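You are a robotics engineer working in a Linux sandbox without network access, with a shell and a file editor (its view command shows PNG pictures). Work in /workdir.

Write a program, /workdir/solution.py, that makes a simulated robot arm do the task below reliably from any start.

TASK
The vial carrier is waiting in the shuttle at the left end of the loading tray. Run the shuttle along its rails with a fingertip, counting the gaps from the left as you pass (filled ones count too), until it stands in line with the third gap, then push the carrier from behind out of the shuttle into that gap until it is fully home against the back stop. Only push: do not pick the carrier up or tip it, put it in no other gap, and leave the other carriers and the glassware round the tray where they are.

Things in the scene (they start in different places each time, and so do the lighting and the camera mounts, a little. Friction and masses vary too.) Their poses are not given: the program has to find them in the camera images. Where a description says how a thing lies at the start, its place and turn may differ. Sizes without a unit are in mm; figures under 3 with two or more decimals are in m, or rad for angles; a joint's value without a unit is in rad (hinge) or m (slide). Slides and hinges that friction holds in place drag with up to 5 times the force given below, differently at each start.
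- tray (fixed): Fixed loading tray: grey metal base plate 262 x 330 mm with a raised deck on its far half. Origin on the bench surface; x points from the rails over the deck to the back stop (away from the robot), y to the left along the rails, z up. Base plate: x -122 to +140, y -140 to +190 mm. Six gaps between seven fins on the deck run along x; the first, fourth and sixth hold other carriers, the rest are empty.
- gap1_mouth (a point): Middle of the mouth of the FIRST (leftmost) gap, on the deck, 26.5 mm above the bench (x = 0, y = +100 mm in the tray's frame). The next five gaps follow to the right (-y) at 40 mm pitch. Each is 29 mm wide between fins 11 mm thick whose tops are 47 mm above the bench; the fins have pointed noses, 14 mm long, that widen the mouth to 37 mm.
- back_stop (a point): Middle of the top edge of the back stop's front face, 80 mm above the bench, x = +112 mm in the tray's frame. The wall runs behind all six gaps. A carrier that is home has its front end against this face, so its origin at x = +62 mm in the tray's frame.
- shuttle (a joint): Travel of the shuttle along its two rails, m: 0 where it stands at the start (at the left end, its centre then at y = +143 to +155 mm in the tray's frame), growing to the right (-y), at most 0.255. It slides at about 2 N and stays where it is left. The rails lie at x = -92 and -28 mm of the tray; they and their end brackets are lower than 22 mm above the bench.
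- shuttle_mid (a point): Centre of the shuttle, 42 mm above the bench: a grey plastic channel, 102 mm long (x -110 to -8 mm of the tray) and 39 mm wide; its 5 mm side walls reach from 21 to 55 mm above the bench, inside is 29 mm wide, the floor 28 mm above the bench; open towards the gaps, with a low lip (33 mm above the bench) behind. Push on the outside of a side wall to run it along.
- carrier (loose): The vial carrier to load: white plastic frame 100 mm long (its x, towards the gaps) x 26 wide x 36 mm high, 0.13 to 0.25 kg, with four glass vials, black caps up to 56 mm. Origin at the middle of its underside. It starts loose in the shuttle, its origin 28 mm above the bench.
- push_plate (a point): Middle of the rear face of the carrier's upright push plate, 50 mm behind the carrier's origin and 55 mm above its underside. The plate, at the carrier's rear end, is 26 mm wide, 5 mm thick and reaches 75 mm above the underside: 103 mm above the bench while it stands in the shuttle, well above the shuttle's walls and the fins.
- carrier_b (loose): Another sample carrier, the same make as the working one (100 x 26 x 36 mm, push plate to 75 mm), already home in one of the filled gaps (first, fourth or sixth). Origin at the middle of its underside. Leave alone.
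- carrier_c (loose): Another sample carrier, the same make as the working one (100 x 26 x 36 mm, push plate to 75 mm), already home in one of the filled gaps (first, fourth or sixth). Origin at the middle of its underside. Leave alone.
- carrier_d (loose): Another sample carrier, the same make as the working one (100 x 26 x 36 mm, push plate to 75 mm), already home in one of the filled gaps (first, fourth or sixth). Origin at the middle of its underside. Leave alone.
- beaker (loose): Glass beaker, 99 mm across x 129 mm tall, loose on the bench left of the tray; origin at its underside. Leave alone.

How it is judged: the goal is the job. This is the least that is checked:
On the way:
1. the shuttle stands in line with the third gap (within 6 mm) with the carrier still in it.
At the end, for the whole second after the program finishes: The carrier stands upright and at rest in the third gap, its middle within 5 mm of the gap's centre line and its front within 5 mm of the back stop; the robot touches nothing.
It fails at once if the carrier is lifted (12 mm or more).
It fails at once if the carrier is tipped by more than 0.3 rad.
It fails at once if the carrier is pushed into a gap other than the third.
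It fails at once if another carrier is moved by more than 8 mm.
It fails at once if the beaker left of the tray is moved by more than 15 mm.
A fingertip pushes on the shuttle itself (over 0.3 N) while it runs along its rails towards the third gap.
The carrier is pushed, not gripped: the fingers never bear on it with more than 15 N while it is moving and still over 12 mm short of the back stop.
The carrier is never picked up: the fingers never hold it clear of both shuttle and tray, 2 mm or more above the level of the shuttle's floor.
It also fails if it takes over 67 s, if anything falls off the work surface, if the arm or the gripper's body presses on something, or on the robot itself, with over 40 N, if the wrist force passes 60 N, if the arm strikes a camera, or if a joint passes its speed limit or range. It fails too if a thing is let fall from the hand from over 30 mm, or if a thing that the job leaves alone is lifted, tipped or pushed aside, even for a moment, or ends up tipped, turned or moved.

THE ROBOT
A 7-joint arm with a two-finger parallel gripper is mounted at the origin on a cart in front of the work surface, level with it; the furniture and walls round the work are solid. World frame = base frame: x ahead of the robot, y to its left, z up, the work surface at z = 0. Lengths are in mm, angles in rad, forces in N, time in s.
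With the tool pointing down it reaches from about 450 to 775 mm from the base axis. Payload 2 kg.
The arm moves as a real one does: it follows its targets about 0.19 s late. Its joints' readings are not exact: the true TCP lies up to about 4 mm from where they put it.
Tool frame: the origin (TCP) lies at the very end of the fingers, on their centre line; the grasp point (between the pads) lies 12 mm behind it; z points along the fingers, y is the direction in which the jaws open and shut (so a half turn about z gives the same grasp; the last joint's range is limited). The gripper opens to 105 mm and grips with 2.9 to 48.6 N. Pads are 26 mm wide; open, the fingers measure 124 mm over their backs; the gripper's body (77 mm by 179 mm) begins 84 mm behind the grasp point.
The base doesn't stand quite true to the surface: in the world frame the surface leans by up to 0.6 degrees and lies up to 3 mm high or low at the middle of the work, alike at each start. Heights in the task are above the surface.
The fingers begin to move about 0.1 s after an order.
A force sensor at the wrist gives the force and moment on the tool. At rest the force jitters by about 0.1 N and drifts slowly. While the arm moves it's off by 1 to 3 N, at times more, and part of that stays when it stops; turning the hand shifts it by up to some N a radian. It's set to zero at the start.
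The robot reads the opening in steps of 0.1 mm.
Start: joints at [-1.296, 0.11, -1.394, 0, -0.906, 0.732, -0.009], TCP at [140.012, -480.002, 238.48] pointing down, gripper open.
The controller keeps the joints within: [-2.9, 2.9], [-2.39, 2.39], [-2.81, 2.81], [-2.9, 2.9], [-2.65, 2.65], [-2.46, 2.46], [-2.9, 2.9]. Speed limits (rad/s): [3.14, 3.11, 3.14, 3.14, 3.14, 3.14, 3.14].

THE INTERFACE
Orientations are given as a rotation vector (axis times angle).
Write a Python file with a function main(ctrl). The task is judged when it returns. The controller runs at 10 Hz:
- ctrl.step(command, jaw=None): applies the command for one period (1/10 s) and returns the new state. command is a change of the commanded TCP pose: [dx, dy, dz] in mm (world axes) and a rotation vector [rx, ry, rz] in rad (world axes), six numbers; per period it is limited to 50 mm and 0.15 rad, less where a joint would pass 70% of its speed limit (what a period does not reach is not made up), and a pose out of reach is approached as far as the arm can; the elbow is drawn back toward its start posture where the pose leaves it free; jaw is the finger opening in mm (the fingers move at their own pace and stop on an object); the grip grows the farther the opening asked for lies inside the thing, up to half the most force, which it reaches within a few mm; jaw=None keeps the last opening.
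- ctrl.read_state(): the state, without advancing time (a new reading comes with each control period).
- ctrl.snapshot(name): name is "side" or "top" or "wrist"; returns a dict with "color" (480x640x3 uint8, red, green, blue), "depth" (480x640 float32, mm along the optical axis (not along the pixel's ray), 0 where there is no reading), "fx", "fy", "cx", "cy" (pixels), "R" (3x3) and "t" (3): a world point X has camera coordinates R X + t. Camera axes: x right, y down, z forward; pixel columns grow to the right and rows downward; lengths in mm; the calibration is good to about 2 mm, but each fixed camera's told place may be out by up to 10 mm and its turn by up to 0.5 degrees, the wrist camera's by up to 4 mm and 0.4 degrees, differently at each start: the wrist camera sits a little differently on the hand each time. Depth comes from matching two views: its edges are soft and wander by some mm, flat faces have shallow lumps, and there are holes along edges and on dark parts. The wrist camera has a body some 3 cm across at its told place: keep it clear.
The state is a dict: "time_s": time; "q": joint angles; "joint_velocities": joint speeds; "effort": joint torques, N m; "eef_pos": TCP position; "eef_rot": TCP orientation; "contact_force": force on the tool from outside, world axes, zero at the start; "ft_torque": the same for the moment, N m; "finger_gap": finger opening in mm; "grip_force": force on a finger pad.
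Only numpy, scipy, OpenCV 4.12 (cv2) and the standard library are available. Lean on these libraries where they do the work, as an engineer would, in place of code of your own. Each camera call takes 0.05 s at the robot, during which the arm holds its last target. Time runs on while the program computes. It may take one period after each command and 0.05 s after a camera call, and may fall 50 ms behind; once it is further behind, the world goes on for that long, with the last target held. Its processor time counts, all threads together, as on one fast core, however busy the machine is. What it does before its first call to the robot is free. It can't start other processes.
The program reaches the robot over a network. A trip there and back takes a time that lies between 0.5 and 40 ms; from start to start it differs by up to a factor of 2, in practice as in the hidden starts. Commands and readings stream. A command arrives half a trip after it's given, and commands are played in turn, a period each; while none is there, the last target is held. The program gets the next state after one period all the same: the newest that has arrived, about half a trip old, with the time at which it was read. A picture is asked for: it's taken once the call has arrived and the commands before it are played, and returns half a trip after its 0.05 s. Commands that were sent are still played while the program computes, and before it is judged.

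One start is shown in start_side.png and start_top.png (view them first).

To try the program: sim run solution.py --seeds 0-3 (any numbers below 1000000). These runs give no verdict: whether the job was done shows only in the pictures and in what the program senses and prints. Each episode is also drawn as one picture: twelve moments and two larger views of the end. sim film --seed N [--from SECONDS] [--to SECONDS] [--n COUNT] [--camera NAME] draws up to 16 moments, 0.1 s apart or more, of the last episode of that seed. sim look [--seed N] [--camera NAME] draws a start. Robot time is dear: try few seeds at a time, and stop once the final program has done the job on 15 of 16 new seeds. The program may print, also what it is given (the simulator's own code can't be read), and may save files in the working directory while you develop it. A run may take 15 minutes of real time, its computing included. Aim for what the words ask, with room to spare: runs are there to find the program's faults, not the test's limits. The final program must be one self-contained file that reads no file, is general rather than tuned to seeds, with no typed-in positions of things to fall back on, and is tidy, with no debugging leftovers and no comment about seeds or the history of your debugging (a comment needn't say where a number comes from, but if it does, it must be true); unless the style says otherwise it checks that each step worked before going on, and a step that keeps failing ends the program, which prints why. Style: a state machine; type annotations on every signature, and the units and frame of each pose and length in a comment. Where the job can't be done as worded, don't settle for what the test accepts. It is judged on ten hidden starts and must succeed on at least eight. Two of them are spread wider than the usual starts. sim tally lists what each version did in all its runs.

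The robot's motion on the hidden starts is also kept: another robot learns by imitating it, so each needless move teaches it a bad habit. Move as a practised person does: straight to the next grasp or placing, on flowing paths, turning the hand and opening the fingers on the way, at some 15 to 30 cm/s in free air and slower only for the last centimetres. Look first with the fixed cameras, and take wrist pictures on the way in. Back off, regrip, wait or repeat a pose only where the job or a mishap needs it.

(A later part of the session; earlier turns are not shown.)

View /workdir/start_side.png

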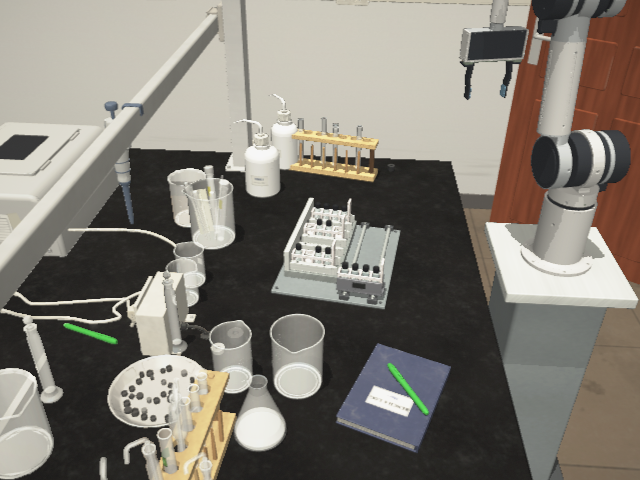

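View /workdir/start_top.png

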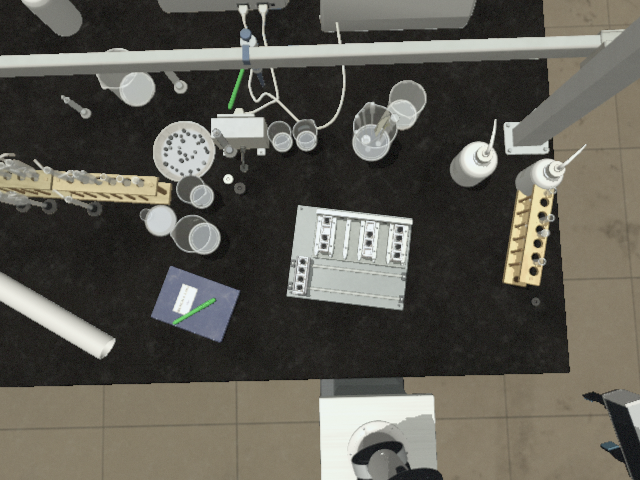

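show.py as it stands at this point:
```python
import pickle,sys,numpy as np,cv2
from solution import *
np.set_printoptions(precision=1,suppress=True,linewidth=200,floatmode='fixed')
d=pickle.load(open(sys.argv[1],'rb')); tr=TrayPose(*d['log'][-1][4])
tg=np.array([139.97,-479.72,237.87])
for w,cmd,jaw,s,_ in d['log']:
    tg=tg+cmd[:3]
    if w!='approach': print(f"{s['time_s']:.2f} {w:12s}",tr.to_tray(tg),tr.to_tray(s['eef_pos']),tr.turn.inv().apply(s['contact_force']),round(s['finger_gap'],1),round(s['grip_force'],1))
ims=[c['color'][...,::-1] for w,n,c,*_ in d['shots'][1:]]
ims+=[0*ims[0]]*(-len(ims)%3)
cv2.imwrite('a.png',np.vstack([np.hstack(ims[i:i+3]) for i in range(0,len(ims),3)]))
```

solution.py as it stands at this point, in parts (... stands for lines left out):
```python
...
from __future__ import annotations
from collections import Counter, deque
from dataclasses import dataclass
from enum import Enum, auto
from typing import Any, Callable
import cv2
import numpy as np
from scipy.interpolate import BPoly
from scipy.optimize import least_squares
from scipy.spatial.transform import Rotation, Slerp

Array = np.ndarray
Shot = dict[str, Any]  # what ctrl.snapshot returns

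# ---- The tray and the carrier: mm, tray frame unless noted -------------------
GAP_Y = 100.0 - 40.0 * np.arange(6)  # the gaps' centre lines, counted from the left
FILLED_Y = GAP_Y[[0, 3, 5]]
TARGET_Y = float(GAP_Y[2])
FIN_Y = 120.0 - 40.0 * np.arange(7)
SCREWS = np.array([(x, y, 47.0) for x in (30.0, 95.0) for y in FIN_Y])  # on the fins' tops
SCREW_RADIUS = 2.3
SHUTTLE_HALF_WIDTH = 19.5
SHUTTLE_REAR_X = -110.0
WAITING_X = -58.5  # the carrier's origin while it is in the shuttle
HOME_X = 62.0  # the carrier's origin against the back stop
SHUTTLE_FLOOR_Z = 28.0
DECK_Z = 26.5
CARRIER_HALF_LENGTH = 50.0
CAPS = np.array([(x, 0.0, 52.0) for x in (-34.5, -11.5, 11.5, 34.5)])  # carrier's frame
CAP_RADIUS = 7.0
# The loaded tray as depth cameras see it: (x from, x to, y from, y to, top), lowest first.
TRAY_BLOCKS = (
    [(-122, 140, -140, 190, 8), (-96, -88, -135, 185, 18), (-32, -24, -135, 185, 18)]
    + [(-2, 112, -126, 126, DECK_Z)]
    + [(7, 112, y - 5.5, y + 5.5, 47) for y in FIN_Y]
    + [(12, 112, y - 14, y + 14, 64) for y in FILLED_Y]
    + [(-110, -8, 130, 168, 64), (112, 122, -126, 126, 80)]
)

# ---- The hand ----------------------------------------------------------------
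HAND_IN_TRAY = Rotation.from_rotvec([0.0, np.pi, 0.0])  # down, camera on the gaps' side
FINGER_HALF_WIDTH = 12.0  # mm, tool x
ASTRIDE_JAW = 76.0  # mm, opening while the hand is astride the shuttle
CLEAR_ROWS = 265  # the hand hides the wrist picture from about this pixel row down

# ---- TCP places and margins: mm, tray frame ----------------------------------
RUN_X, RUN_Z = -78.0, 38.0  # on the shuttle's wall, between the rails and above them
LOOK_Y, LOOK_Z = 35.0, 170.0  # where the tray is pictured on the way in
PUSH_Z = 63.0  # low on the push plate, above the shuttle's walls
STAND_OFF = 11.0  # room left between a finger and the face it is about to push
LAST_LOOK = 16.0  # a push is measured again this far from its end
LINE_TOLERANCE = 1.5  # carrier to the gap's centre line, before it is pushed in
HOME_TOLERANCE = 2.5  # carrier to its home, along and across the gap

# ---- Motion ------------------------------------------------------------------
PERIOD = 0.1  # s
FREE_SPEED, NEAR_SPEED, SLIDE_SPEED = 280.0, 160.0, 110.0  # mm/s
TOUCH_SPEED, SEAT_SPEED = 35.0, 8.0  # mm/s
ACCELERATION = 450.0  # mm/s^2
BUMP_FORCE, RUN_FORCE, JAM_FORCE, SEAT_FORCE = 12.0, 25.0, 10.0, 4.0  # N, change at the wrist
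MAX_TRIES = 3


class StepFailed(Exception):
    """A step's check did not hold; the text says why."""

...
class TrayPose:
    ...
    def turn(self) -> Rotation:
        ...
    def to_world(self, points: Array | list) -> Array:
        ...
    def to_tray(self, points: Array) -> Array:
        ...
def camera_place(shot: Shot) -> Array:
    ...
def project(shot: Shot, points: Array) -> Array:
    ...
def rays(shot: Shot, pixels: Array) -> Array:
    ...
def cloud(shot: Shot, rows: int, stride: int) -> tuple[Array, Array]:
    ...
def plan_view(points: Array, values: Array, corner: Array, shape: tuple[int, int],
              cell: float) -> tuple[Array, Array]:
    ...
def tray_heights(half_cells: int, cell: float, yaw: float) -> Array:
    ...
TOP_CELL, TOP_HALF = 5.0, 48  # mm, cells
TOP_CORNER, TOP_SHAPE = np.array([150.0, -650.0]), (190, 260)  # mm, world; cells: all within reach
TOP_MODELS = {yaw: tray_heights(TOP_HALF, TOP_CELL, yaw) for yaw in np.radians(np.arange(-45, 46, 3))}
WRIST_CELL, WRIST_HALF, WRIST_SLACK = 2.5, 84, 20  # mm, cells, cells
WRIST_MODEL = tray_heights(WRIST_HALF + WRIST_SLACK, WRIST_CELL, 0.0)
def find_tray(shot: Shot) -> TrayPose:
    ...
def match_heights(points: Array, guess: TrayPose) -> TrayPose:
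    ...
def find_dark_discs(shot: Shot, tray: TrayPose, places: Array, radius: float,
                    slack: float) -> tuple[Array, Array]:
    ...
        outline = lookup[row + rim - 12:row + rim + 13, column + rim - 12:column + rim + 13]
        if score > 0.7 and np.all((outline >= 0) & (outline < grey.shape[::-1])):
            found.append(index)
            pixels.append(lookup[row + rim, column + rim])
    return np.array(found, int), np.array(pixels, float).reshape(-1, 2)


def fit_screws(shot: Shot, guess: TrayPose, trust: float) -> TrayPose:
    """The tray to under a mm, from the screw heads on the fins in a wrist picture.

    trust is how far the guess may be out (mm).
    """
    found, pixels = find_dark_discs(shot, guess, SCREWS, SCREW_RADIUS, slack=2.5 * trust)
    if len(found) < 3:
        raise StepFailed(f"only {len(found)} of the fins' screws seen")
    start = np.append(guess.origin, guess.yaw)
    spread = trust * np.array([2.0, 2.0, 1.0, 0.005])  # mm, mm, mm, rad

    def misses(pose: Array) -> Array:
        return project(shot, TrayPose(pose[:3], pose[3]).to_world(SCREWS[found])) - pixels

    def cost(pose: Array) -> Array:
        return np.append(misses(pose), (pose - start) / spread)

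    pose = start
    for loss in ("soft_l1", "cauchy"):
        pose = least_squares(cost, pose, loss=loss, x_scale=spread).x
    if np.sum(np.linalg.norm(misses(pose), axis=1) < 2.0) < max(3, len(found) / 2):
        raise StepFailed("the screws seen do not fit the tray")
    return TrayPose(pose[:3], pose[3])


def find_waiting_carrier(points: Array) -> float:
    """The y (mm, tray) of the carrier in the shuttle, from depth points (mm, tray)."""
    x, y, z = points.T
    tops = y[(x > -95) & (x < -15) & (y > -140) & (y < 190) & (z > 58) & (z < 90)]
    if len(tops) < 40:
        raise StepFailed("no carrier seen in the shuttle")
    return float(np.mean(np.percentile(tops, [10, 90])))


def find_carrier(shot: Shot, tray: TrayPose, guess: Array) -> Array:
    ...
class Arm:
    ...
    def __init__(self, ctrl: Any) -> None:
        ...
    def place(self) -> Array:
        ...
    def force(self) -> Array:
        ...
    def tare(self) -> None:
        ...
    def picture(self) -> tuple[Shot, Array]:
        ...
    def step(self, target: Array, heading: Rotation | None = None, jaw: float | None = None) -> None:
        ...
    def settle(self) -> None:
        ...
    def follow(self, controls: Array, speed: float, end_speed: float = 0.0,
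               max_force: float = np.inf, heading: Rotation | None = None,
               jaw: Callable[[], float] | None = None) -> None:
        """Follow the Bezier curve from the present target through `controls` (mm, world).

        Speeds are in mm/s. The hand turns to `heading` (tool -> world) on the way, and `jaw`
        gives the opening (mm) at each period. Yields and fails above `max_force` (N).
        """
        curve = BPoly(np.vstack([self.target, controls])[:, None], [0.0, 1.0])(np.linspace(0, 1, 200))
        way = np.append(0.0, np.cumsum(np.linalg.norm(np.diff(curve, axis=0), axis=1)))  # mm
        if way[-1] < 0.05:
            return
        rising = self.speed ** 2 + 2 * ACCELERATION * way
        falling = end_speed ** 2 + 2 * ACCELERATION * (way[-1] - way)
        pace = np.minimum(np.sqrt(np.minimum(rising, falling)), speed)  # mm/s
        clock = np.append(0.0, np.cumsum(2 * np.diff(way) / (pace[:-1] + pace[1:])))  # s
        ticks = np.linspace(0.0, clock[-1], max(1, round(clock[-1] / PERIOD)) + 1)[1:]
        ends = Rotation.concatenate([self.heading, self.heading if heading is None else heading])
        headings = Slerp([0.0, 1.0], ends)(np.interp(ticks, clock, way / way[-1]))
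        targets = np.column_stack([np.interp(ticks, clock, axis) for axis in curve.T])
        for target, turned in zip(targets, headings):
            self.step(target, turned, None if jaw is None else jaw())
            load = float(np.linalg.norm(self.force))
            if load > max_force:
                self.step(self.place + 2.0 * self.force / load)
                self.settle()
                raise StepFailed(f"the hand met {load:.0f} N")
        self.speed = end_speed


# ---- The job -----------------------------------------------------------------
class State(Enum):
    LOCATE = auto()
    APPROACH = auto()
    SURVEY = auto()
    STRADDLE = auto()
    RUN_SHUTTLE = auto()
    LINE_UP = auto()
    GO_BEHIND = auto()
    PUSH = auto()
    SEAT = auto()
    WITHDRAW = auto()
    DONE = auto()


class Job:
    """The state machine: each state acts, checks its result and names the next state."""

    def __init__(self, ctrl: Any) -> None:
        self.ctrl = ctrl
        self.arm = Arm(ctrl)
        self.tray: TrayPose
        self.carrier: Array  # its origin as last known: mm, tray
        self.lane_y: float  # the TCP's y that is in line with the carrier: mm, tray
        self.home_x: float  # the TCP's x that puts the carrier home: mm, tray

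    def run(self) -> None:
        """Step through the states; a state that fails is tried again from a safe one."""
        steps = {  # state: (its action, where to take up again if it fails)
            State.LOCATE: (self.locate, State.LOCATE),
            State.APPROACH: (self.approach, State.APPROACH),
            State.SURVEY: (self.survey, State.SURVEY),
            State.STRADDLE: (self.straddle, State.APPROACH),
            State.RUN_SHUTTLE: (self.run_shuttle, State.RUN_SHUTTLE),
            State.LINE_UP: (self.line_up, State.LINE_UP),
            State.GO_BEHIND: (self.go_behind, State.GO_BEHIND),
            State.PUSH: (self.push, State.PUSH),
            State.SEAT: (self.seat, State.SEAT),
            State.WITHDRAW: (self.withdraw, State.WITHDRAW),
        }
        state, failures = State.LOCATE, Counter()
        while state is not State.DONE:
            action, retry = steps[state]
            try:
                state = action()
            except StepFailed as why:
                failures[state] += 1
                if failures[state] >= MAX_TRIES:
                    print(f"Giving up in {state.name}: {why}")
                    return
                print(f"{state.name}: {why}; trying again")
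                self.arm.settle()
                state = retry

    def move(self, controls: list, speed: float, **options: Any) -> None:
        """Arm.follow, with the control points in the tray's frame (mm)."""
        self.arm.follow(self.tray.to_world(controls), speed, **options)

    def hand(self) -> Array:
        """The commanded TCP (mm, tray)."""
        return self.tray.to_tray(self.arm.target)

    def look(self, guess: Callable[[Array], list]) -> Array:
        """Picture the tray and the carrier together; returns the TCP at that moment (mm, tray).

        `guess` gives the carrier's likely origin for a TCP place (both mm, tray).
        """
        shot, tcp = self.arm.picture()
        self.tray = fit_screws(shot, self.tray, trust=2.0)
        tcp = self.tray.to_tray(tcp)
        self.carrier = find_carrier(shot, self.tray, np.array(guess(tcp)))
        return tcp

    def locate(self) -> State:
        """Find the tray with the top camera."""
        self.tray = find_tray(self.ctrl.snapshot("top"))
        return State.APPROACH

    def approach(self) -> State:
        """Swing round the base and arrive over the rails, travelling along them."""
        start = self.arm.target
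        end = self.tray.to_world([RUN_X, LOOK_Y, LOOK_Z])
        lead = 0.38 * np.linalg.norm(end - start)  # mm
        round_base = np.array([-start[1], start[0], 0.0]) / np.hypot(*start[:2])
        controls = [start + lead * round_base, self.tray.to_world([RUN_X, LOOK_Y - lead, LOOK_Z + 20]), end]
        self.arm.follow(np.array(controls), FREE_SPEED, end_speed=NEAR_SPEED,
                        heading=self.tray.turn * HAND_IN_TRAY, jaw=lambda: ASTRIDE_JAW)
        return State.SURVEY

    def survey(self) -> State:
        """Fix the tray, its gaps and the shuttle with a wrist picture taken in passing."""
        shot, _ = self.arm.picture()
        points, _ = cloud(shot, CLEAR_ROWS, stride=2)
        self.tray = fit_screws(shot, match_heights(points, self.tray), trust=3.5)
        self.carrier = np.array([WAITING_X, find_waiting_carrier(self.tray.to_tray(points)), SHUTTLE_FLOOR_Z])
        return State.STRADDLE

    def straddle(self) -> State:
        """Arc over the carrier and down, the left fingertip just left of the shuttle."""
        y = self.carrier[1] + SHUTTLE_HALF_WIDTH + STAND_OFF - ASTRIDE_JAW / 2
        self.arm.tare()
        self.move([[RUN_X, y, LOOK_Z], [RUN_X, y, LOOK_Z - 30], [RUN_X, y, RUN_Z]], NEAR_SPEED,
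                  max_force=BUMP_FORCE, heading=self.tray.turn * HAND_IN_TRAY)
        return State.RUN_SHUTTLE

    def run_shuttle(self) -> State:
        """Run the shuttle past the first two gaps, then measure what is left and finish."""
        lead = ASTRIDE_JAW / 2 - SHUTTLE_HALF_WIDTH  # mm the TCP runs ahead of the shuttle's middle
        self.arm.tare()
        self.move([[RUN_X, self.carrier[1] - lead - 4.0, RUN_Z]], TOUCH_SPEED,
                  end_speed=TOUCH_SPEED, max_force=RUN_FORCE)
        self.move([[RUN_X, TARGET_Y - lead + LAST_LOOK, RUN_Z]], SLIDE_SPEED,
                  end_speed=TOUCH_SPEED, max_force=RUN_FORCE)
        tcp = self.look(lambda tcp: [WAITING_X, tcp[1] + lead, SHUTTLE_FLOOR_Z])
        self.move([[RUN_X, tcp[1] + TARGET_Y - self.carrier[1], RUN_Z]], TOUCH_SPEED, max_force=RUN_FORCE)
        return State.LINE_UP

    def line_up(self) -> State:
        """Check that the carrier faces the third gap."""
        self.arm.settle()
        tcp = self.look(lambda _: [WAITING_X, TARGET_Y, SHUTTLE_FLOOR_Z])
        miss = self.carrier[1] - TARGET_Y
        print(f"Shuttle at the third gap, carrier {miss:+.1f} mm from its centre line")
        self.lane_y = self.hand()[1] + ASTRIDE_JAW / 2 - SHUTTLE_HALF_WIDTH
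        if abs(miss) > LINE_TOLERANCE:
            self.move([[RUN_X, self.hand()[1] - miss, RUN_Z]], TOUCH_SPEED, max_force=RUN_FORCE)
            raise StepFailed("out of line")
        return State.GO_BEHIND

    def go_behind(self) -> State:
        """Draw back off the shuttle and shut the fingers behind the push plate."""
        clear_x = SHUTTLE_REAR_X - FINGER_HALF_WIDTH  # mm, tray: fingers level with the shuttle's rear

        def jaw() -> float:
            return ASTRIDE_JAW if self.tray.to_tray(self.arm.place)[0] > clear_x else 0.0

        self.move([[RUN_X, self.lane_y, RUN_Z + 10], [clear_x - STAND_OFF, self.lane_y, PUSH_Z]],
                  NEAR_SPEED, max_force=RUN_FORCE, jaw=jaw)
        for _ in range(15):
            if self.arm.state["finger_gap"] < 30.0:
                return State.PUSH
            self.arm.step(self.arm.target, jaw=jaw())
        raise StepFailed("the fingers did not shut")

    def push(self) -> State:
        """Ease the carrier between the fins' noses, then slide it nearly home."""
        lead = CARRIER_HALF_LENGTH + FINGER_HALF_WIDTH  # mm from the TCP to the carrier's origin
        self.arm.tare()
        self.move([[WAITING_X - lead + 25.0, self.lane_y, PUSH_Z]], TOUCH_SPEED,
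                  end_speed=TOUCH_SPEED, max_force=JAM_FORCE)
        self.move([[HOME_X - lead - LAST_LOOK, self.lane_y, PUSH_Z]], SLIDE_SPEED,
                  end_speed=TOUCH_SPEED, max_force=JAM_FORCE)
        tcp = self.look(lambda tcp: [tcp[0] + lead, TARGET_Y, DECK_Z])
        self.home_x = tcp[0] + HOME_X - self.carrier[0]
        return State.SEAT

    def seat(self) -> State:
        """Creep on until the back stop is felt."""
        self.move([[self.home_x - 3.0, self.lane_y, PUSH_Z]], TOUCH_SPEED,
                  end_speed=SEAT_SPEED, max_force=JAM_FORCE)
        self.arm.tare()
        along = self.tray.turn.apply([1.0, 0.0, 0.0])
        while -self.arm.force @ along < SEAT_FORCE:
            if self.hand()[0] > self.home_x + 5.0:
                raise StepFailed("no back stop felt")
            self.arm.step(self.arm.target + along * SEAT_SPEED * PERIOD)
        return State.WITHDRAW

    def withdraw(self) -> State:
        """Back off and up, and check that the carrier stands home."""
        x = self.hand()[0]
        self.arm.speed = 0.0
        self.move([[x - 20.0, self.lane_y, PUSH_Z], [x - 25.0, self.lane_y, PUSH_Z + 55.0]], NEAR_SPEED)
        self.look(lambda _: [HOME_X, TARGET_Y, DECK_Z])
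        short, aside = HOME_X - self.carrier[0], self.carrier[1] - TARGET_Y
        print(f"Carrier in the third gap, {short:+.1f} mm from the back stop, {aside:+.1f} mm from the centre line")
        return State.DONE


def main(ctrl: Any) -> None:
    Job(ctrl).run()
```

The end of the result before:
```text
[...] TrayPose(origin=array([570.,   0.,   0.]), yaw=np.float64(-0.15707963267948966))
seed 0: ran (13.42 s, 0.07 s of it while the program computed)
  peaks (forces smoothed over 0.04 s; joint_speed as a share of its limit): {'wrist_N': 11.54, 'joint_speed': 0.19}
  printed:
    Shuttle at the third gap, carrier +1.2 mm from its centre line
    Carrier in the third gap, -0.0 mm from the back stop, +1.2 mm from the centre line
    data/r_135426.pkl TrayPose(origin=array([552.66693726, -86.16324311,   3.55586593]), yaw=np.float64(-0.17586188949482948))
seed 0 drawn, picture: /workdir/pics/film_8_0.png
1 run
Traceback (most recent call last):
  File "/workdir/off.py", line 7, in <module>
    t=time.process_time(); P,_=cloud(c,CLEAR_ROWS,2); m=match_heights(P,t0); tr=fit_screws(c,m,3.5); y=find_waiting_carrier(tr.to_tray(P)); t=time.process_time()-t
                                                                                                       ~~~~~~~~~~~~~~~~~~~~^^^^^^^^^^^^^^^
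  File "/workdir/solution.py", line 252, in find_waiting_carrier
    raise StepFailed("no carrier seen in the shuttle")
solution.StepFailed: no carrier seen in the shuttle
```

```bash
cd /workdir; python3 show.py data/r_135426.pkl
```

View /workdir/a.png

View /workdir/pics/film_8_0.png

```text
2.86 straddle     [-76.3  60.6 167.2] [-77.7  35.6 170.2] [-6.1 -3.4  0.2] 76.0 0.0
2.96 straddle     [-76.8  76.9 166.7] [-78.2  47.6 168.0] [-6.5 -3.8  0.3] 76.0 0.0
3.06 straddle     [-77.3  93.1 164.9] [-78.4  61.7 166.9] [-5.8 -3.6  0.8] 76.0 0.0
3.16 straddle     [-77.8 108.9 160.7] [-78.3  77.5 166.1] [-6.6 -3.8 -0.6] 76.0 0.0
3.26 straddle     [-78.2 122.9 152.6] [-79.0  93.3 163.9] [-5.6 -3.2  0.4] 76.0 0.0
3.36 straddle     [-78.5 133.1 139.9] [-79.1 108.6 159.2] [-6.4 -4.6 -0.3] 76.0 0.0
3.46 straddle     [-78.7 138.8 124.6] [-76.5 122.6 152.6] [-6.2 -3.0  0.9] 76.0 0.0
3.56 straddle     [-78.8 141.6 108.6] [-75.5 132.6 140.8] [-5.2 -4.5 -0.1] 76.0 0.0
3.66 straddle     [-78.9 143.0  92.3] [-77.2 138.1 124.5] [-6.9 -3.9 -0.7] 76.0 0.0
3.76 straddle     [-78.9 143.6  76.0] [-78.1 140.9 107.8] [-5.7 -3.7  0.7] 76.0 0.0
3.86 straddle     [-78.9 143.8  60.2] [-78.4 142.4  91.4] [-5.9 -3.5 -0.1] 76.0 0.0
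3.96 straddle     [-78.9 143.8  48.5] [-78.5 143.1  75.3] [-6.5 -3.0 -0.4] 76.0 0.0
4.06 straddle     [-78.9 143.8  41.5] [-79.0 143.3  60.8] [-6.0 -3.9  0.7] 76.0 0.0
4.16 straddle     [-78.9 143.8  39.1] [-79.3 143.4  49.9] [-5.9 -5.0 -0.7] 76.0 0.0
4.26 run_shuttle  [-78.9 141.9  39.1] [-79.3 143.5  43.5] [-5.7 -4.2  0.1] 76.0 0.0
4.36 run_shuttle  [-78.9 138.6  39.1] [-79.2 143.5  41.0] [-6.4 -3.7 -0.7] 76.0 0.0
4.46 run_shuttle  [-78.9 135.4  39.1] [-79.5 143.4  40.0] [-6.1 -3.1 -0.2] 76.0 0.0
4.56 run_shuttle  [-78.9 132.1  39.1] [-80.0 140.9  38.8] [-6.0 -2.8 -0.4] 76.0 0.0
4.66 run_shuttle  [-78.9 128.8  39.1] [-80.0 137.1  37.9] [-7.4 -0.6  3.4] 76.0 2.0
4.76 run_shuttle  [-78.9 123.0  39.1] [-80.1 133.3  37.9] [-8.6  0.9  1.0] 76.0 2.4
4.86 run_shuttle  [-78.9 112.8  39.1] [-80.1 128.8  37.8] [-9.5  1.1  1.6] 76.0 2.4
4.96 run_shuttle  [-78.9 101.6  39.1] [-80.2 122.1  37.8] [-11.0   1.8   2.8] 76.0 2.5
5.06 run_shuttle  [-79.0  90.5  39.1] [-80.0 112.8  37.7] [-11.0   1.1   0.9] 76.0 2.6
5.16 run_shuttle  [-79.0  79.4  39.1] [-80.1 102.2  37.7] [-12.1   0.7   0.2] 76.0 2.6
5.26 run_shuttle  [-79.0  68.2  39.1] [-80.3  91.1  37.6] [-10.8   0.9   1.9] 76.0 2.6
5.36 run_shuttle  [-79.0  57.1  39.1] [-80.4  79.9  37.6] [-11.3   1.8   2.1] 76.0 2.6
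5.46 run_shuttle  [-79.0  45.9  39.1] [-80.6  68.8  37.6] [-11.9   1.3   1.9] 76.0 2.6
5.56 run_shuttle  [-79.0  34.8  39.1] [-80.7  57.6  37.5] [-11.0   1.8   2.3] 76.0 2.6
5.66 run_shuttle  [-79.0  24.6  39.1] [-80.8  46.5  37.5] [-10.9   1.9   1.7] 76.0 2.5
5.76 run_shuttle  [-79.1  18.8  39.1] [-81.0  35.7  37.5] [-11.1   0.7   1.7] 76.0 2.5
5.92 run_shuttle  [-78.7  15.2  38.8] [-80.9  23.0  37.4] [-10.3   0.8   1.6] 76.0 2.3
6.03 run_shuttle  [-78.3  11.6  38.5] [-80.8  19.3  37.3] [-10.8   1.5   1.6] 76.0 2.3
6.12 run_shuttle  [-77.9   8.0  38.2] [-80.7  15.9  37.3] [-11.1   1.4   0.6] 76.0 2.3
6.22 run_shuttle  [-77.6   5.7  38.0] [-80.5  12.4  37.3] [-11.2   0.3  -0.1] 76.0 2.3
6.33 line_up      [-77.6   5.7  38.0] [-80.3   9.3  37.3] [-11.2   0.6   0.3] 76.0 2.3
6.42 line_up      [-77.6   5.7  38.0] [-80.3   7.4  37.3] [-11.1   0.7  -0.6] 76.0 2.2
6.53 line_up      [-77.6   5.7  38.0] [-80.2   6.8  37.3] [-11.0   0.8  -0.3] 76.0 2.2
6.62 line_up      [-77.6   5.7  38.0] [-80.2   6.7  37.3] [-11.1   0.9  -0.1] 76.0 2.2
6.79 go_behind    [-77.8   7.6  39.0] [-80.2   6.6  37.3] [-10.7   1.1  -0.2] 76.0 2.2
6.89 go_behind    [-80.1  12.5  42.2] [-80.2   6.6  37.3] [-10.7   0.9   0.1] 76.0 2.2
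6.99 go_behind    [-87.7  18.0  47.2] [-79.4   6.8  38.2] [-5.8 -4.2 -0.1] 76.0 0.0
7.09 go_behind    [-100.7   21.9   52.8] [-80.6  10.4  42.4] [-6.1 -3.5  0.3] 76.0 0.0
7.19 go_behind    [-114.5   23.6   57.5] [-89.7  15.8  48.0] [-6.1 -3.2  0.7] 76.0 0.0
7.29 go_behind    [-124.7   24.1   60.5] [-101.4   20.0   53.6] [-6.8 -3.8 -0.5] 76.0 0.0
7.39 go_behind    [-130.9   24.2   62.3] [-113.1   22.0   58.2] [-6.8 -3.2  1.4] 76.0 0.0
7.49 go_behind    [-132.9   24.2   62.8] [-122.6   22.9   61.3] [-6.7 -3.2  0.8] 76.0 0.0
7.59 go_behind    [-132.9   24.2   62.8] [-128.5   23.4   62.9] [-6.4 -3.6 -0.3] 76.0 0.0
7.69 go_behind    [-132.9   24.2   62.8] [-131.2   23.7   63.3] [-6.3 -3.3  0.0] 66.5 0.0
7.79 go_behind    [-132.9   24.2   62.8] [-132.2   23.9   63.2] [-6.0 -3.3 -0.3] 50.1 0.0
7.89 go_behind    [-132.9   24.2   62.8] [-132.5   23.9   63.1] [-5.9 -3.5 -0.0] 32.8 0.0
7.99 go_behind    [-132.9   24.2   62.8] [-132.6   24.0   63.2] [-6.1 -3.8 -0.2] 15.4 0.0
8.09 push         [-130.8   24.2   62.8] [-132.7   24.0   63.3] [-6.0 -3.4  0.1] 2.4 0.0
8.19 push         [-127.2   24.2   62.8] [-132.7   24.1   63.2] [-5.9 -3.4  0.1] 0.4 0.0
8.29 push         [-123.7   24.2   62.8] [-132.3   24.1   63.1] [-6.2 -3.5 -0.2] 0.4 0.0
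8.39 push         [-120.2   24.2   62.8] [-129.7   24.3   63.2] [-6.7 -3.9  0.4] 0.4 0.0
8.49 push         [-116.6   24.2   62.8] [-124.8   24.2   63.4] [-6.3 -3.6  0.2] 0.4 0.0
8.59 push         [-113.1   24.2   62.8] [-120.7   24.5   63.3] [-6.4 -3.8 -0.6] 0.4 0.0
8.69 push         [-109.6   24.2   62.8] [-117.4   24.7   63.2] [-7.6 -4.0  0.9] 0.4 0.5
8.79 push         [-106.0   24.2   62.8] [-113.4   25.0   63.2] [-6.4 -3.6 -0.2] 0.4 0.3
8.89 push         [-102.5   24.2   62.8] [-109.7   25.3   63.3] [-7.2 -4.1 -0.2] 0.4 0.3
8.99 push         [-99.0  24.2  62.8] [-106.0   25.0   63.3] [-7.0 -4.2  0.2] 0.4 0.3
9.09 push         [-95.4  24.2  62.8] [-102.3   24.4   63.3] [-7.4 -4.1 -0.1] 0.4 0.3
9.19 push         [-89.3  24.2  62.8] [-98.7  24.0  63.4] [-6.8 -4.3 -0.4] 0.4 0.3
9.29 push         [-78.7  24.2  62.8] [-94.3  23.8  63.4] [-6.7 -3.8 -0.9] 0.4 0.3
9.39 push         [-67.2  24.2  62.8] [-86.9  23.7  63.6] [-8.1 -4.1  0.2] 0.4 0.3
9.49 push         [-55.7  24.2  62.8] [-76.7  23.7  63.7] [-8.0 -3.8  0.5] 0.4 0.4
9.59 push         [-44.2  24.2  62.8] [-65.7  23.6  63.6] [-6.2 -3.9  1.6] 0.4 0.5
9.69 push         [-32.7  24.2  62.8] [-54.2  23.6  63.4] [-6.3 -3.8 -0.5] 0.4 0.2
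9.79 push         [-22.1  24.1  62.8] [-42.9  23.6  63.3] [-7.4 -3.4 -0.4] 0.4 0.2
9.89 push         [-15.9  24.1  62.8] [-31.7  23.6  63.2] [-7.6 -4.1 -0.7] 0.4 0.2
10.05 seat         [-12.7  24.0  62.9] [-19.1  23.5  63.0] [-6.8 -3.3 -0.5] 0.4 0.2
10.15 seat         [-9.4 23.8 62.9] [-15.8  23.5  63.2] [-6.7 -3.1 -0.8] 0.4 0.2
10.25 seat         [-6.1 23.6 63.0] [-12.5  23.4  63.6] [-7.6 -3.8 -0.4] 0.4 0.2
10.35 seat         [-3.6 23.5 63.0] [-9.0 23.2 63.7] [-6.7 -4.3 -0.8] 0.4 0.2
10.45 seat         [-2.8 23.5 63.0] [-6.0 23.1 63.8] [-7.1 -3.3 -0.1] 0.4 0.3
10.55 seat         [-2.0 23.5 63.0] [-3.9 23.0 63.7] [-6.9 -3.6  0.9] 0.4 0.4
10.65 seat         [-1.2 23.5 63.0] [-2.8 22.9 63.7] [-6.9 -3.8  1.1] 0.4 0.4
10.75 seat         [-0.4 23.5 63.0] [-1.9 22.9 63.8] [-7.4 -3.9  1.0] 0.4 0.4
10.85 seat         [ 0.4 23.5 63.0] [-1.0 22.9 63.7] [-7.3 -3.9  0.6] 0.4 0.4
10.95 seat         [ 1.2 23.5 63.0] [-0.2 22.9 63.7] [-7.0 -3.7  0.6] 0.4 0.4
11.05 seat         [ 2.0 23.5 63.0] [ 0.6 22.9 63.6] [-6.8 -3.6  0.7] 0.4 0.4
11.15 seat         [ 2.8 23.5 63.0] [ 1.0 22.9 63.6] [-9.1 -3.6  2.2] 0.4 1.3
11.25 seat         [ 3.6 23.5 63.0] [ 1.0 22.9 63.7] [-12.6  -3.7   5.1] 0.4 3.1
11.35 withdraw     [ 1.6 23.5 63.1] [ 1.0 22.9 63.7] [-15.4  -3.6   7.3] 0.4 4.4
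11.45 withdraw     [-4.0 23.5 65.4] [ 1.0 22.9 63.7] [-15.6  -3.6   7.2] 0.4 4.4
11.55 withdraw     [-10.7  23.5  73.0] [ 1.0 22.9 63.9] [-7.1 -3.7 -1.2] 0.4 0.4
11.65 withdraw     [-16.0  23.5  86.0] [-1.4 22.8 67.3] [-5.3 -3.8  0.2] 0.4 0.0
11.75 withdraw     [-19.1  23.5  99.8] [-7.8 22.4 76.1] [-6.1 -4.8 -0.4] 0.4 0.0
11.85 withdraw     [-20.5  23.5 109.9] [-12.8  22.2  88.9] [-6.6 -4.5  0.8] 0.4 0.0
11.95 withdraw     [-21.2  23.5 116.0] [-18.5  21.8  99.4] [-5.0 -4.1 -0.5] 0.4 0.0
12.05 withdraw     [-21.4  23.5 118.0] [-21.6  21.7 107.7] [-6.7 -3.4 -0.8] 0.4 0.0
```

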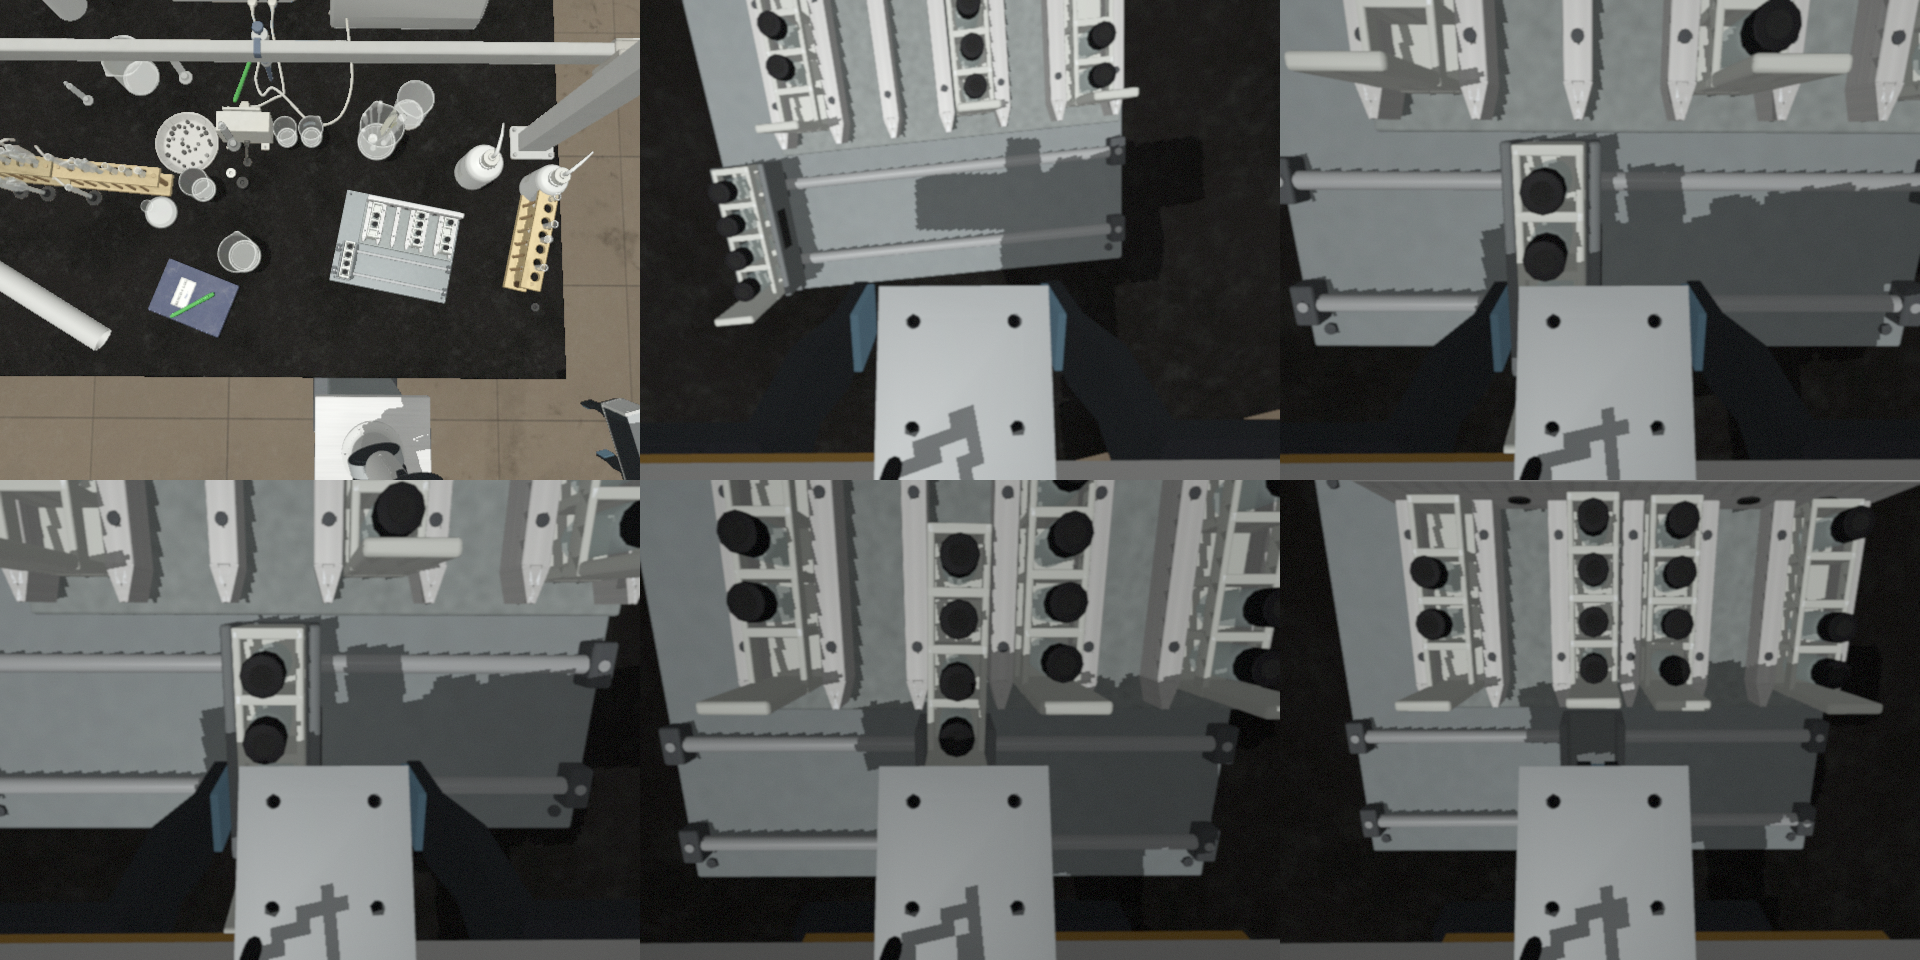

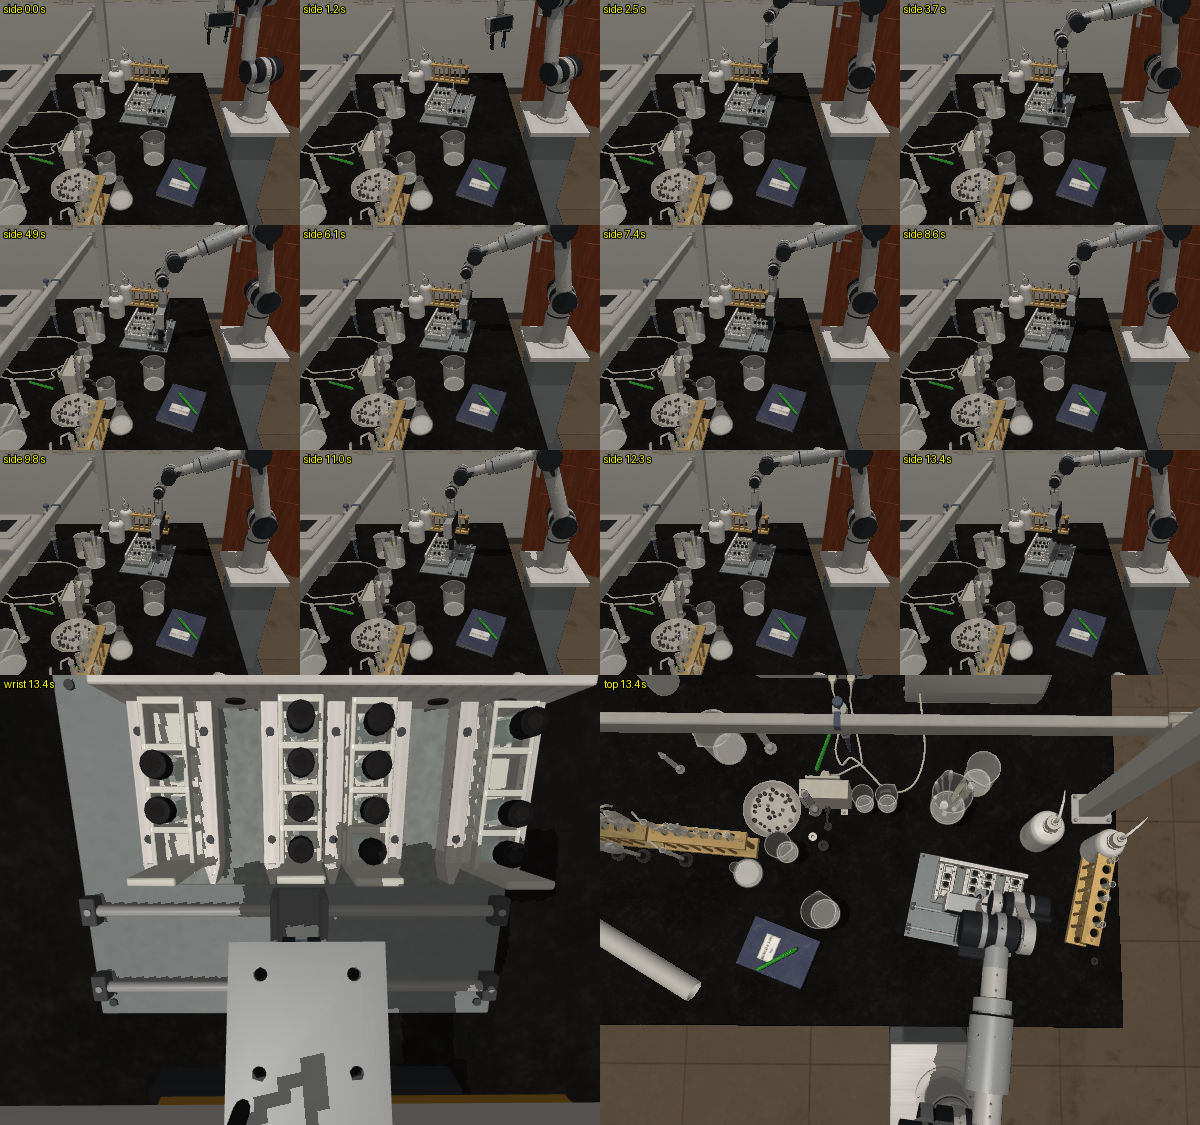

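```bash
cd /workdir; cat > edit.py <<'E'
s=open('solution.py').read()
def rep(a,b):
    global s
    assert s.count(a)==1,a
    s=s.replace(a,b)
rep('''FILLED_Y = GAP_Y[[0, 3, 5]]
TARGET_Y = float(GAP_Y[2])
''','''FILLED = np.array([True, False, False, True, False, True])
TARGET_Y = float(GAP_Y[2])
''')
rep("for y in FILLED_Y]","for y in GAP_Y[FILLED]]")
rep('''CLEAR_ROWS = 265''','''RUN_LEAD = ASTRIDE_JAW / 2 - SHUTTLE_HALF_WIDTH  # mm the TCP runs ahead of the shuttle's middle
PUSH_LEAD = CARRIER_HALF_LENGTH + FINGER_HALF_WIDTH  # mm the carrier's origin runs ahead of the TCP
STIFFNESS = 4.5  # N/mm, about how the arm gives under a level load
CLEAR_ROWS = 265''')
rep("TOUCH_SPEED, SEAT_SPEED = 35.0, 8.0","TOUCH_SPEED, SEAT_SPEED = 40.0, 10.0")
rep("12.0, 25.0, 10.0, 4.0","12.0, 30.0, 10.0, 3.0")
rep('''def fit_screws(shot: Shot, guess: TrayPose, trust: float) -> TrayPose:''','''def fit_screws(shot: Shot, guess: TrayPose, trust: float, needed: int) -> TrayPose:''')
rep('''    trust is how far the guess may be out (mm).
''','''    trust is about how far the guess may be out (mm); `needed` screws must agree.
''')
rep("if len(found) < 3:","if len(found) < needed:")
rep("max(3, len(found) / 2)","max(needed, len(found) / 2)")
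rep('''def find_waiting_carrier(''','''def count_gaps(points: Array) -> None:
    """Check from depth points (mm, tray) that, from the left, the right gaps are filled and empty."""
    x, y, z = points.T
    for number, (gap_y, filled) in enumerate(zip(GAP_Y, FILLED), start=1):
        heights = z[(x > 20) & (x < 100) & (np.abs(y - gap_y) < 9)]
        if len(heights) < 10 or (np.percentile(heights, 75) > 47) != filled:
            raise StepFailed(f"gap {number} does not look {'filled' if filled else 'empty'}")


def find_waiting_carrier(''')
rep("(np.interp(ticks, clock, way / way[-1]))","(turned_share)")
rep('''        headings = Slerp''','''        turned_share = np.interp(ticks / clock[-1], [0.0, 0.9], [0.0, 1.0])
        turned_share = (1 - np.cos(np.pi * turned_share)) / 2
        headings = Slerp''')
i=s.index("# ---- The job")
s=s[:i]+'''# ---- The job -----------------------------------------------------------------
class State(Enum):
    LOCATE = auto()
    APPROACH = auto()
    SURVEY = auto()
    RISE = auto()
    STRADDLE = auto()
    RUN_SHUTTLE = auto()
    LINE_UP = auto()
    GO_BEHIND = auto()
    PUSH = auto()
    SEAT = auto()
    WITHDRAW = auto()
    CHECK_HOME = auto()
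    DONE = auto()


class Job:
    """The state machine: each state acts, checks its result and names the next state."""

    def __init__(self, ctrl: Any) -> None:
        self.ctrl = ctrl
        self.arm = Arm(ctrl)
        self.tray: TrayPose
        self.waiting_y: float  # the carrier's y before the shuttle is run: mm, tray
        self.side = 1.0  # the finger that bears on the shuttle: +1 left, -1 right
        self.lane_y: float  # the TCP's y that is in line with the carrier: mm, tray

    def run(self) -> None:
        """Step through the states; one that fails is taken up again, up to MAX_TRIES times."""
        steps = {  # state: (its action, where to take up again if it fails)
            State.LOCATE: (self.locate, State.LOCATE),
            State.APPROACH: (self.approach, State.RISE),
            State.SURVEY: (self.survey, State.SURVEY),
            State.RISE: (self.rise, State.RISE),
            State.STRADDLE: (self.straddle, State.RISE),
            State.RUN_SHUTTLE: (self.run_shuttle, State.RISE),
            State.LINE_UP: (self.line_up, State.LINE_UP),
            State.GO_BEHIND: (self.go_behind, State.GO_BEHIND),
            State.PUSH: (self.push, State.PUSH),
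            State.SEAT: (self.seat, State.WITHDRAW),
            State.WITHDRAW: (self.withdraw, State.WITHDRAW),
            State.CHECK_HOME: (self.check_home, State.PUSH),
        }
        state, failures = State.LOCATE, Counter()
        while state is not State.DONE:
            action, retry = steps[state]
            try:
                state = action()
            except StepFailed as why:
                failures[state] += 1
                if failures[state] >= MAX_TRIES:
                    print(f"Giving up in {state.name}: {why}")
                    return
                print(f"{state.name}: {why}; going on with {retry.name}")
                self.arm.settle()
                state = retry

    def move(self, controls: list, speed: float, **options: Any) -> None:
        """Arm.follow, with the control points in the tray's frame (mm)."""
        self.arm.follow(self.tray.to_world(controls), speed, **options)

    def hand(self) -> Array:
        """The commanded TCP (mm, tray)."""
        return self.tray.to_tray(self.arm.target)

    def load(self) -> Array:
        """The force on the tool (N, tray)."""
        return self.tray.turn.inv().apply(self.arm.force)

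    def look(self, guess: Callable[[Array], list]) -> tuple[Array, Array]:
        """The TCP and the carrier's origin (mm, tray), from one wrist picture of tray and carrier.

        `guess` gives the carrier's likely origin for a TCP place (both mm, tray).
        """
        shot, tcp = self.arm.picture()
        self.tray = fit_screws(shot, self.tray, trust=2.5, needed=2)
        tcp = self.tray.to_tray(tcp)
        return tcp, find_carrier(shot, self.tray, np.array(guess(tcp)))

    def locate(self) -> State:
        """Find the tray with the top camera."""
        self.tray = find_tray(self.ctrl.snapshot("top"))
        return State.APPROACH

    def approach(self) -> State:
        """Swing round the base and arrive over the rails, travelling along them."""
        start = self.arm.target  # mm, world
        end = self.tray.to_world([RUN_X, LOOK_Y, LOOK_Z])
        arc = 0.38 * np.linalg.norm(end - start)  # mm, length of the curve's end tangents
        round_base = np.array([-start[1], start[0], 0.0]) / np.hypot(*start[:2])
        run_in = self.tray.to_world([RUN_X, LOOK_Y - arc, LOOK_Z + 20.0])
        self.arm.follow(np.array([start + arc * round_base, run_in, end]), FREE_SPEED, end_speed=NEAR_SPEED,
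                        heading=self.tray.turn * HAND_IN_TRAY, jaw=lambda: ASTRIDE_JAW)
        return State.SURVEY

    def survey(self) -> State:
        """Fix the tray, its gaps and the shuttle with a wrist picture taken in passing."""
        shot, _ = self.arm.picture()
        points, _ = cloud(shot, CLEAR_ROWS, stride=2)
        points = points[np.abs(points[:, 2]) < 115.0]  # mm, world: neither the hand nor the floor
        tray = fit_screws(shot, match_heights(points, self.tray), trust=3.5, needed=4)
        count_gaps(tray.to_tray(points))
        self.tray, self.waiting_y = tray, find_waiting_carrier(tray.to_tray(points))
        return State.STRADDLE

    def rise(self) -> State:
        """After a mishap at the shuttle: let go of it and go back up for another look."""
        x, y, z = self.hand()
        free_y = y + self.side * STAND_OFF / 2
        self.move([[x, free_y, z], [x, free_y, LOOK_Z], [x, free_y, LOOK_Z], [RUN_X, LOOK_Y, LOOK_Z]], NEAR_SPEED)
        self.arm.settle()
        return State.SURVEY

    def straddle(self) -> State:
        """Arc over the carrier and down, the left fingertip just left of the shuttle."""
        y = self.waiting_y - RUN_LEAD + STAND_OFF
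        self.arm.tare()
        self.move([[RUN_X, y, LOOK_Z], [RUN_X, y, LOOK_Z - 30.0], [RUN_X, y, RUN_Z]], NEAR_SPEED,
                  max_force=BUMP_FORCE, heading=self.tray.turn * HAND_IN_TRAY)
        return State.RUN_SHUTTLE

    def run_shuttle(self) -> State:
        """Touch the shuttle's left wall and run it past the first two gaps."""
        touching_y = self.waiting_y - RUN_LEAD - 4.0
        self.arm.tare()
        self.move([[RUN_X, touching_y, RUN_Z]], TOUCH_SPEED, end_speed=TOUCH_SPEED, max_force=RUN_FORCE)
        self.move([[RUN_X, min(touching_y, TARGET_Y - RUN_LEAD + LAST_LOOK), RUN_Z]], SLIDE_SPEED,
                  end_speed=TOUCH_SPEED, max_force=RUN_FORCE)
        self.side = 1.0
        return State.LINE_UP

    def line_up(self) -> State:
        """Measure what is left to the third gap, run that, and check by looking again."""
        for _ in range(MAX_TRIES):
            tcp, carrier = self.look(lambda tcp: [WAITING_X, tcp[1] + self.side * RUN_LEAD, SHUTTLE_FLOOR_Z])
            miss = carrier[1] - TARGET_Y
            if abs(miss) <= LINE_TOLERANCE and self.arm.speed == 0.0:
                print(f"Shuttle at the third gap, carrier {miss:+.1f} mm from its centre line")
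                self.lane_y = tcp[1] + self.side * RUN_LEAD
                return State.GO_BEHIND
            side = 1.0 if miss > 0 else -1.0  # past the gap, the other finger brings it back
            play = (self.side - side) * RUN_LEAD  # mm of free travel from one finger to the other
            give = side * abs(self.load()[1]) / STIFFNESS  # mm
            x, _, z = self.hand()
            self.side = side
            self.move([[x, tcp[1] - miss + play - give, z]], TOUCH_SPEED, max_force=RUN_FORCE)
            self.arm.settle()
        raise StepFailed(f"the carrier was still {miss:+.1f} mm out of line")

    def go_behind(self) -> State:
        """Draw back off the shuttle and shut the fingers behind the push plate."""
        clear_x = SHUTTLE_REAR_X - FINGER_HALF_WIDTH  # TCP x at which the fingers clear the carrier

        def jaw() -> float:
            return ASTRIDE_JAW if self.tray.to_tray(self.arm.place)[0] > clear_x else 0.0

        self.move([[self.hand()[0], self.lane_y, RUN_Z + 10.0], [clear_x - STAND_OFF, self.lane_y, PUSH_Z]],
                  NEAR_SPEED, max_force=RUN_FORCE, jaw=jaw)
        for _ in range(15):
            if self.arm.state["finger_gap"] < 55.0:  # mm: shut well before they reach the plate
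                return State.PUSH
            self.arm.step(self.arm.target, jaw=jaw())
        raise StepFailed("the fingers did not get behind the carrier and shut")

    def push(self) -> State:
        """Ease the carrier in between the fins' noses, then slide it nearly home."""
        entered_x = max(self.hand()[0], WAITING_X - PUSH_LEAD + 25.0)
        self.arm.tare()
        self.move([[entered_x, self.lane_y, PUSH_Z]], TOUCH_SPEED, end_speed=TOUCH_SPEED, max_force=JAM_FORCE)
        self.move([[max(entered_x, HOME_X - PUSH_LEAD - LAST_LOOK), self.lane_y, PUSH_Z]], SLIDE_SPEED,
                  end_speed=TOUCH_SPEED, max_force=JAM_FORCE)
        return State.SEAT

    def seat(self) -> State:
        """Measure what is left to the back stop, and creep the end of it until the stop is felt."""
        tcp, carrier = self.look(lambda tcp: [tcp[0] + PUSH_LEAD, TARGET_Y, DECK_Z])
        home_x = tcp[0] + HOME_X - carrier[0]  # the TCP's x with the carrier home
        _, y, z = self.hand()
        self.move([[home_x - 2.0, y, z]], TOUCH_SPEED, end_speed=SEAT_SPEED, max_force=JAM_FORCE)
        self.arm.tare()
        while -self.load()[0] < SEAT_FORCE or self.hand()[0] < home_x:
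            if self.hand()[0] > home_x + 7.0:
                raise StepFailed("no back stop felt")
            self.arm.step(self.tray.to_world(self.hand() + [SEAT_SPEED * PERIOD, 0.0, 0.0]))
        return State.WITHDRAW

    def withdraw(self) -> State:
        """Back off the push plate and up, clear of everything."""
        x, y, z = self.hand()
        self.move([[x - 22.0, y, z], [x - 25.0, y, z + 55.0]], NEAR_SPEED)
        return State.CHECK_HOME

    def check_home(self) -> State:
        """Check that the carrier stands home in the third gap."""
        _, carrier = self.look(lambda _: [HOME_X, TARGET_Y, DECK_Z])
        short, aside = HOME_X - carrier[0], carrier[1] - TARGET_Y
        place = f"{short:+.1f} mm from the back stop, {aside:+.1f} mm from the centre line"
        if max(abs(short), abs(aside)) > HOME_TOLERANCE:
            raise StepFailed(f"the carrier is {place}")
        print(f"Carrier home in the third gap: {place}")
        return State.DONE


def main(ctrl: Any) -> None:
    Job(ctrl).run()
'''
rep("HOME_TOLERANCE = 2.5","HOME_TOLERANCE = 3.0")
open('solution.py','w').write(s)
E
python3 edit.py; cat solution.py wrap_tail.py > dev.py; sim run dev.py --seeds 1-5
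```

```text
seed 1: ran (13.15 s, 0.08 s of it while the program computed)
  peaks (forces smoothed over 0.04 s; joint_speed as a share of its limit): {'wrist_N': 12.95, 'joint_speed': 0.17}
  printed:
    Shuttle at the third gap, carrier -1.2 mm from its centre line
    Carrier home in the third gap: +0.0 mm from the back stop, +0.6 mm from the centre line
    data/r_133084.pkl TrayPose(origin=array([581.70553693, -17.99584505,   2.99225456]), yaw=np.float64(0.19737236999473867))
seed 2: ran (14.53 s, 0.08 s of it while the program computed)
  peaks (forces smoothed over 0.04 s; joint_speed as a share of its limit): {'wrist_N': 11.84, 'joint_speed': 0.19}
  printed:
    Shuttle at the third gap, carrier +0.6 mm from its centre line
    Carrier home in the third gap: -0.3 mm from the back stop, -0.6 mm from the centre line
    data/r_141186.pkl TrayPose(origin=array([558.52555713,  -3.47297928,   2.8570986 ]), yaw=np.float64(-0.15078616921519727))
seed 3: ran (13.07 s, 0.09 s of it while the program computed)
  peaks (forces smoothed over 0.04 s; joint_speed as a share of its limit): {'wrist_N': 13.14, 'joint_speed': 0.18}
  printed:
    Shuttle at the third gap, carrier -0.1 mm from its centre line
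    Carrier home in the third gap: -0.0 mm from the back stop, +1.2 mm from the centre line
    data/r_125849.pkl TrayPose(origin=array([560.32619134,  46.58874144,   4.37995176]), yaw=np.float64(0.04873176053199387))
seed 4: ran (12.74 s, 0.07 s of it while the program computed)
  peaks (forces smoothed over 0.04 s; joint_speed as a share of its limit): {'wrist_N': 10.09, 'joint_speed': 0.18}
  printed:
    Shuttle at the third gap, carrier -0.9 mm from its centre line
    Carrier home in the third gap: -0.0 mm from the back stop, +0.6 mm from the centre line
    data/r_135006.pkl TrayPose(origin=array([ 6.04305615e+02, -4.48224857e+01, -5.73476280e-01]), yaw=np.float64(-0.14810170854501756))
seed 5: ran (12.82 s, 0.05 s of it while the program computed)
  peaks (forces smoothed over 0.04 s; joint_speed as a share of its limit): {'wrist_N': 10.29, 'joint_speed': 0.18}
  printed:
    Shuttle at the third gap, carrier -1.4 mm from its centre line
    Carrier home in the third gap: -0.0 mm from the back stop, -1.2 mm from the centre line
    data/r_132123.pkl TrayPose(origin=array([607.46760758,  48.05000452,   1.66296976]), yaw=np.float64(-0.0731376838379969))
seed 1 drawn, picture: /workdir/pics/film_13_1.png
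seed 2 drawn, picture: /workdir/pics/film_13_2.png
seed 3 drawn, picture: /workdir/pics/film_13_3.png
seed 4 drawn, picture: /workdir/pics/film_13_4.png
seed 5 drawn, picture: /workdir/pics/film_13_5.png
5 run
```

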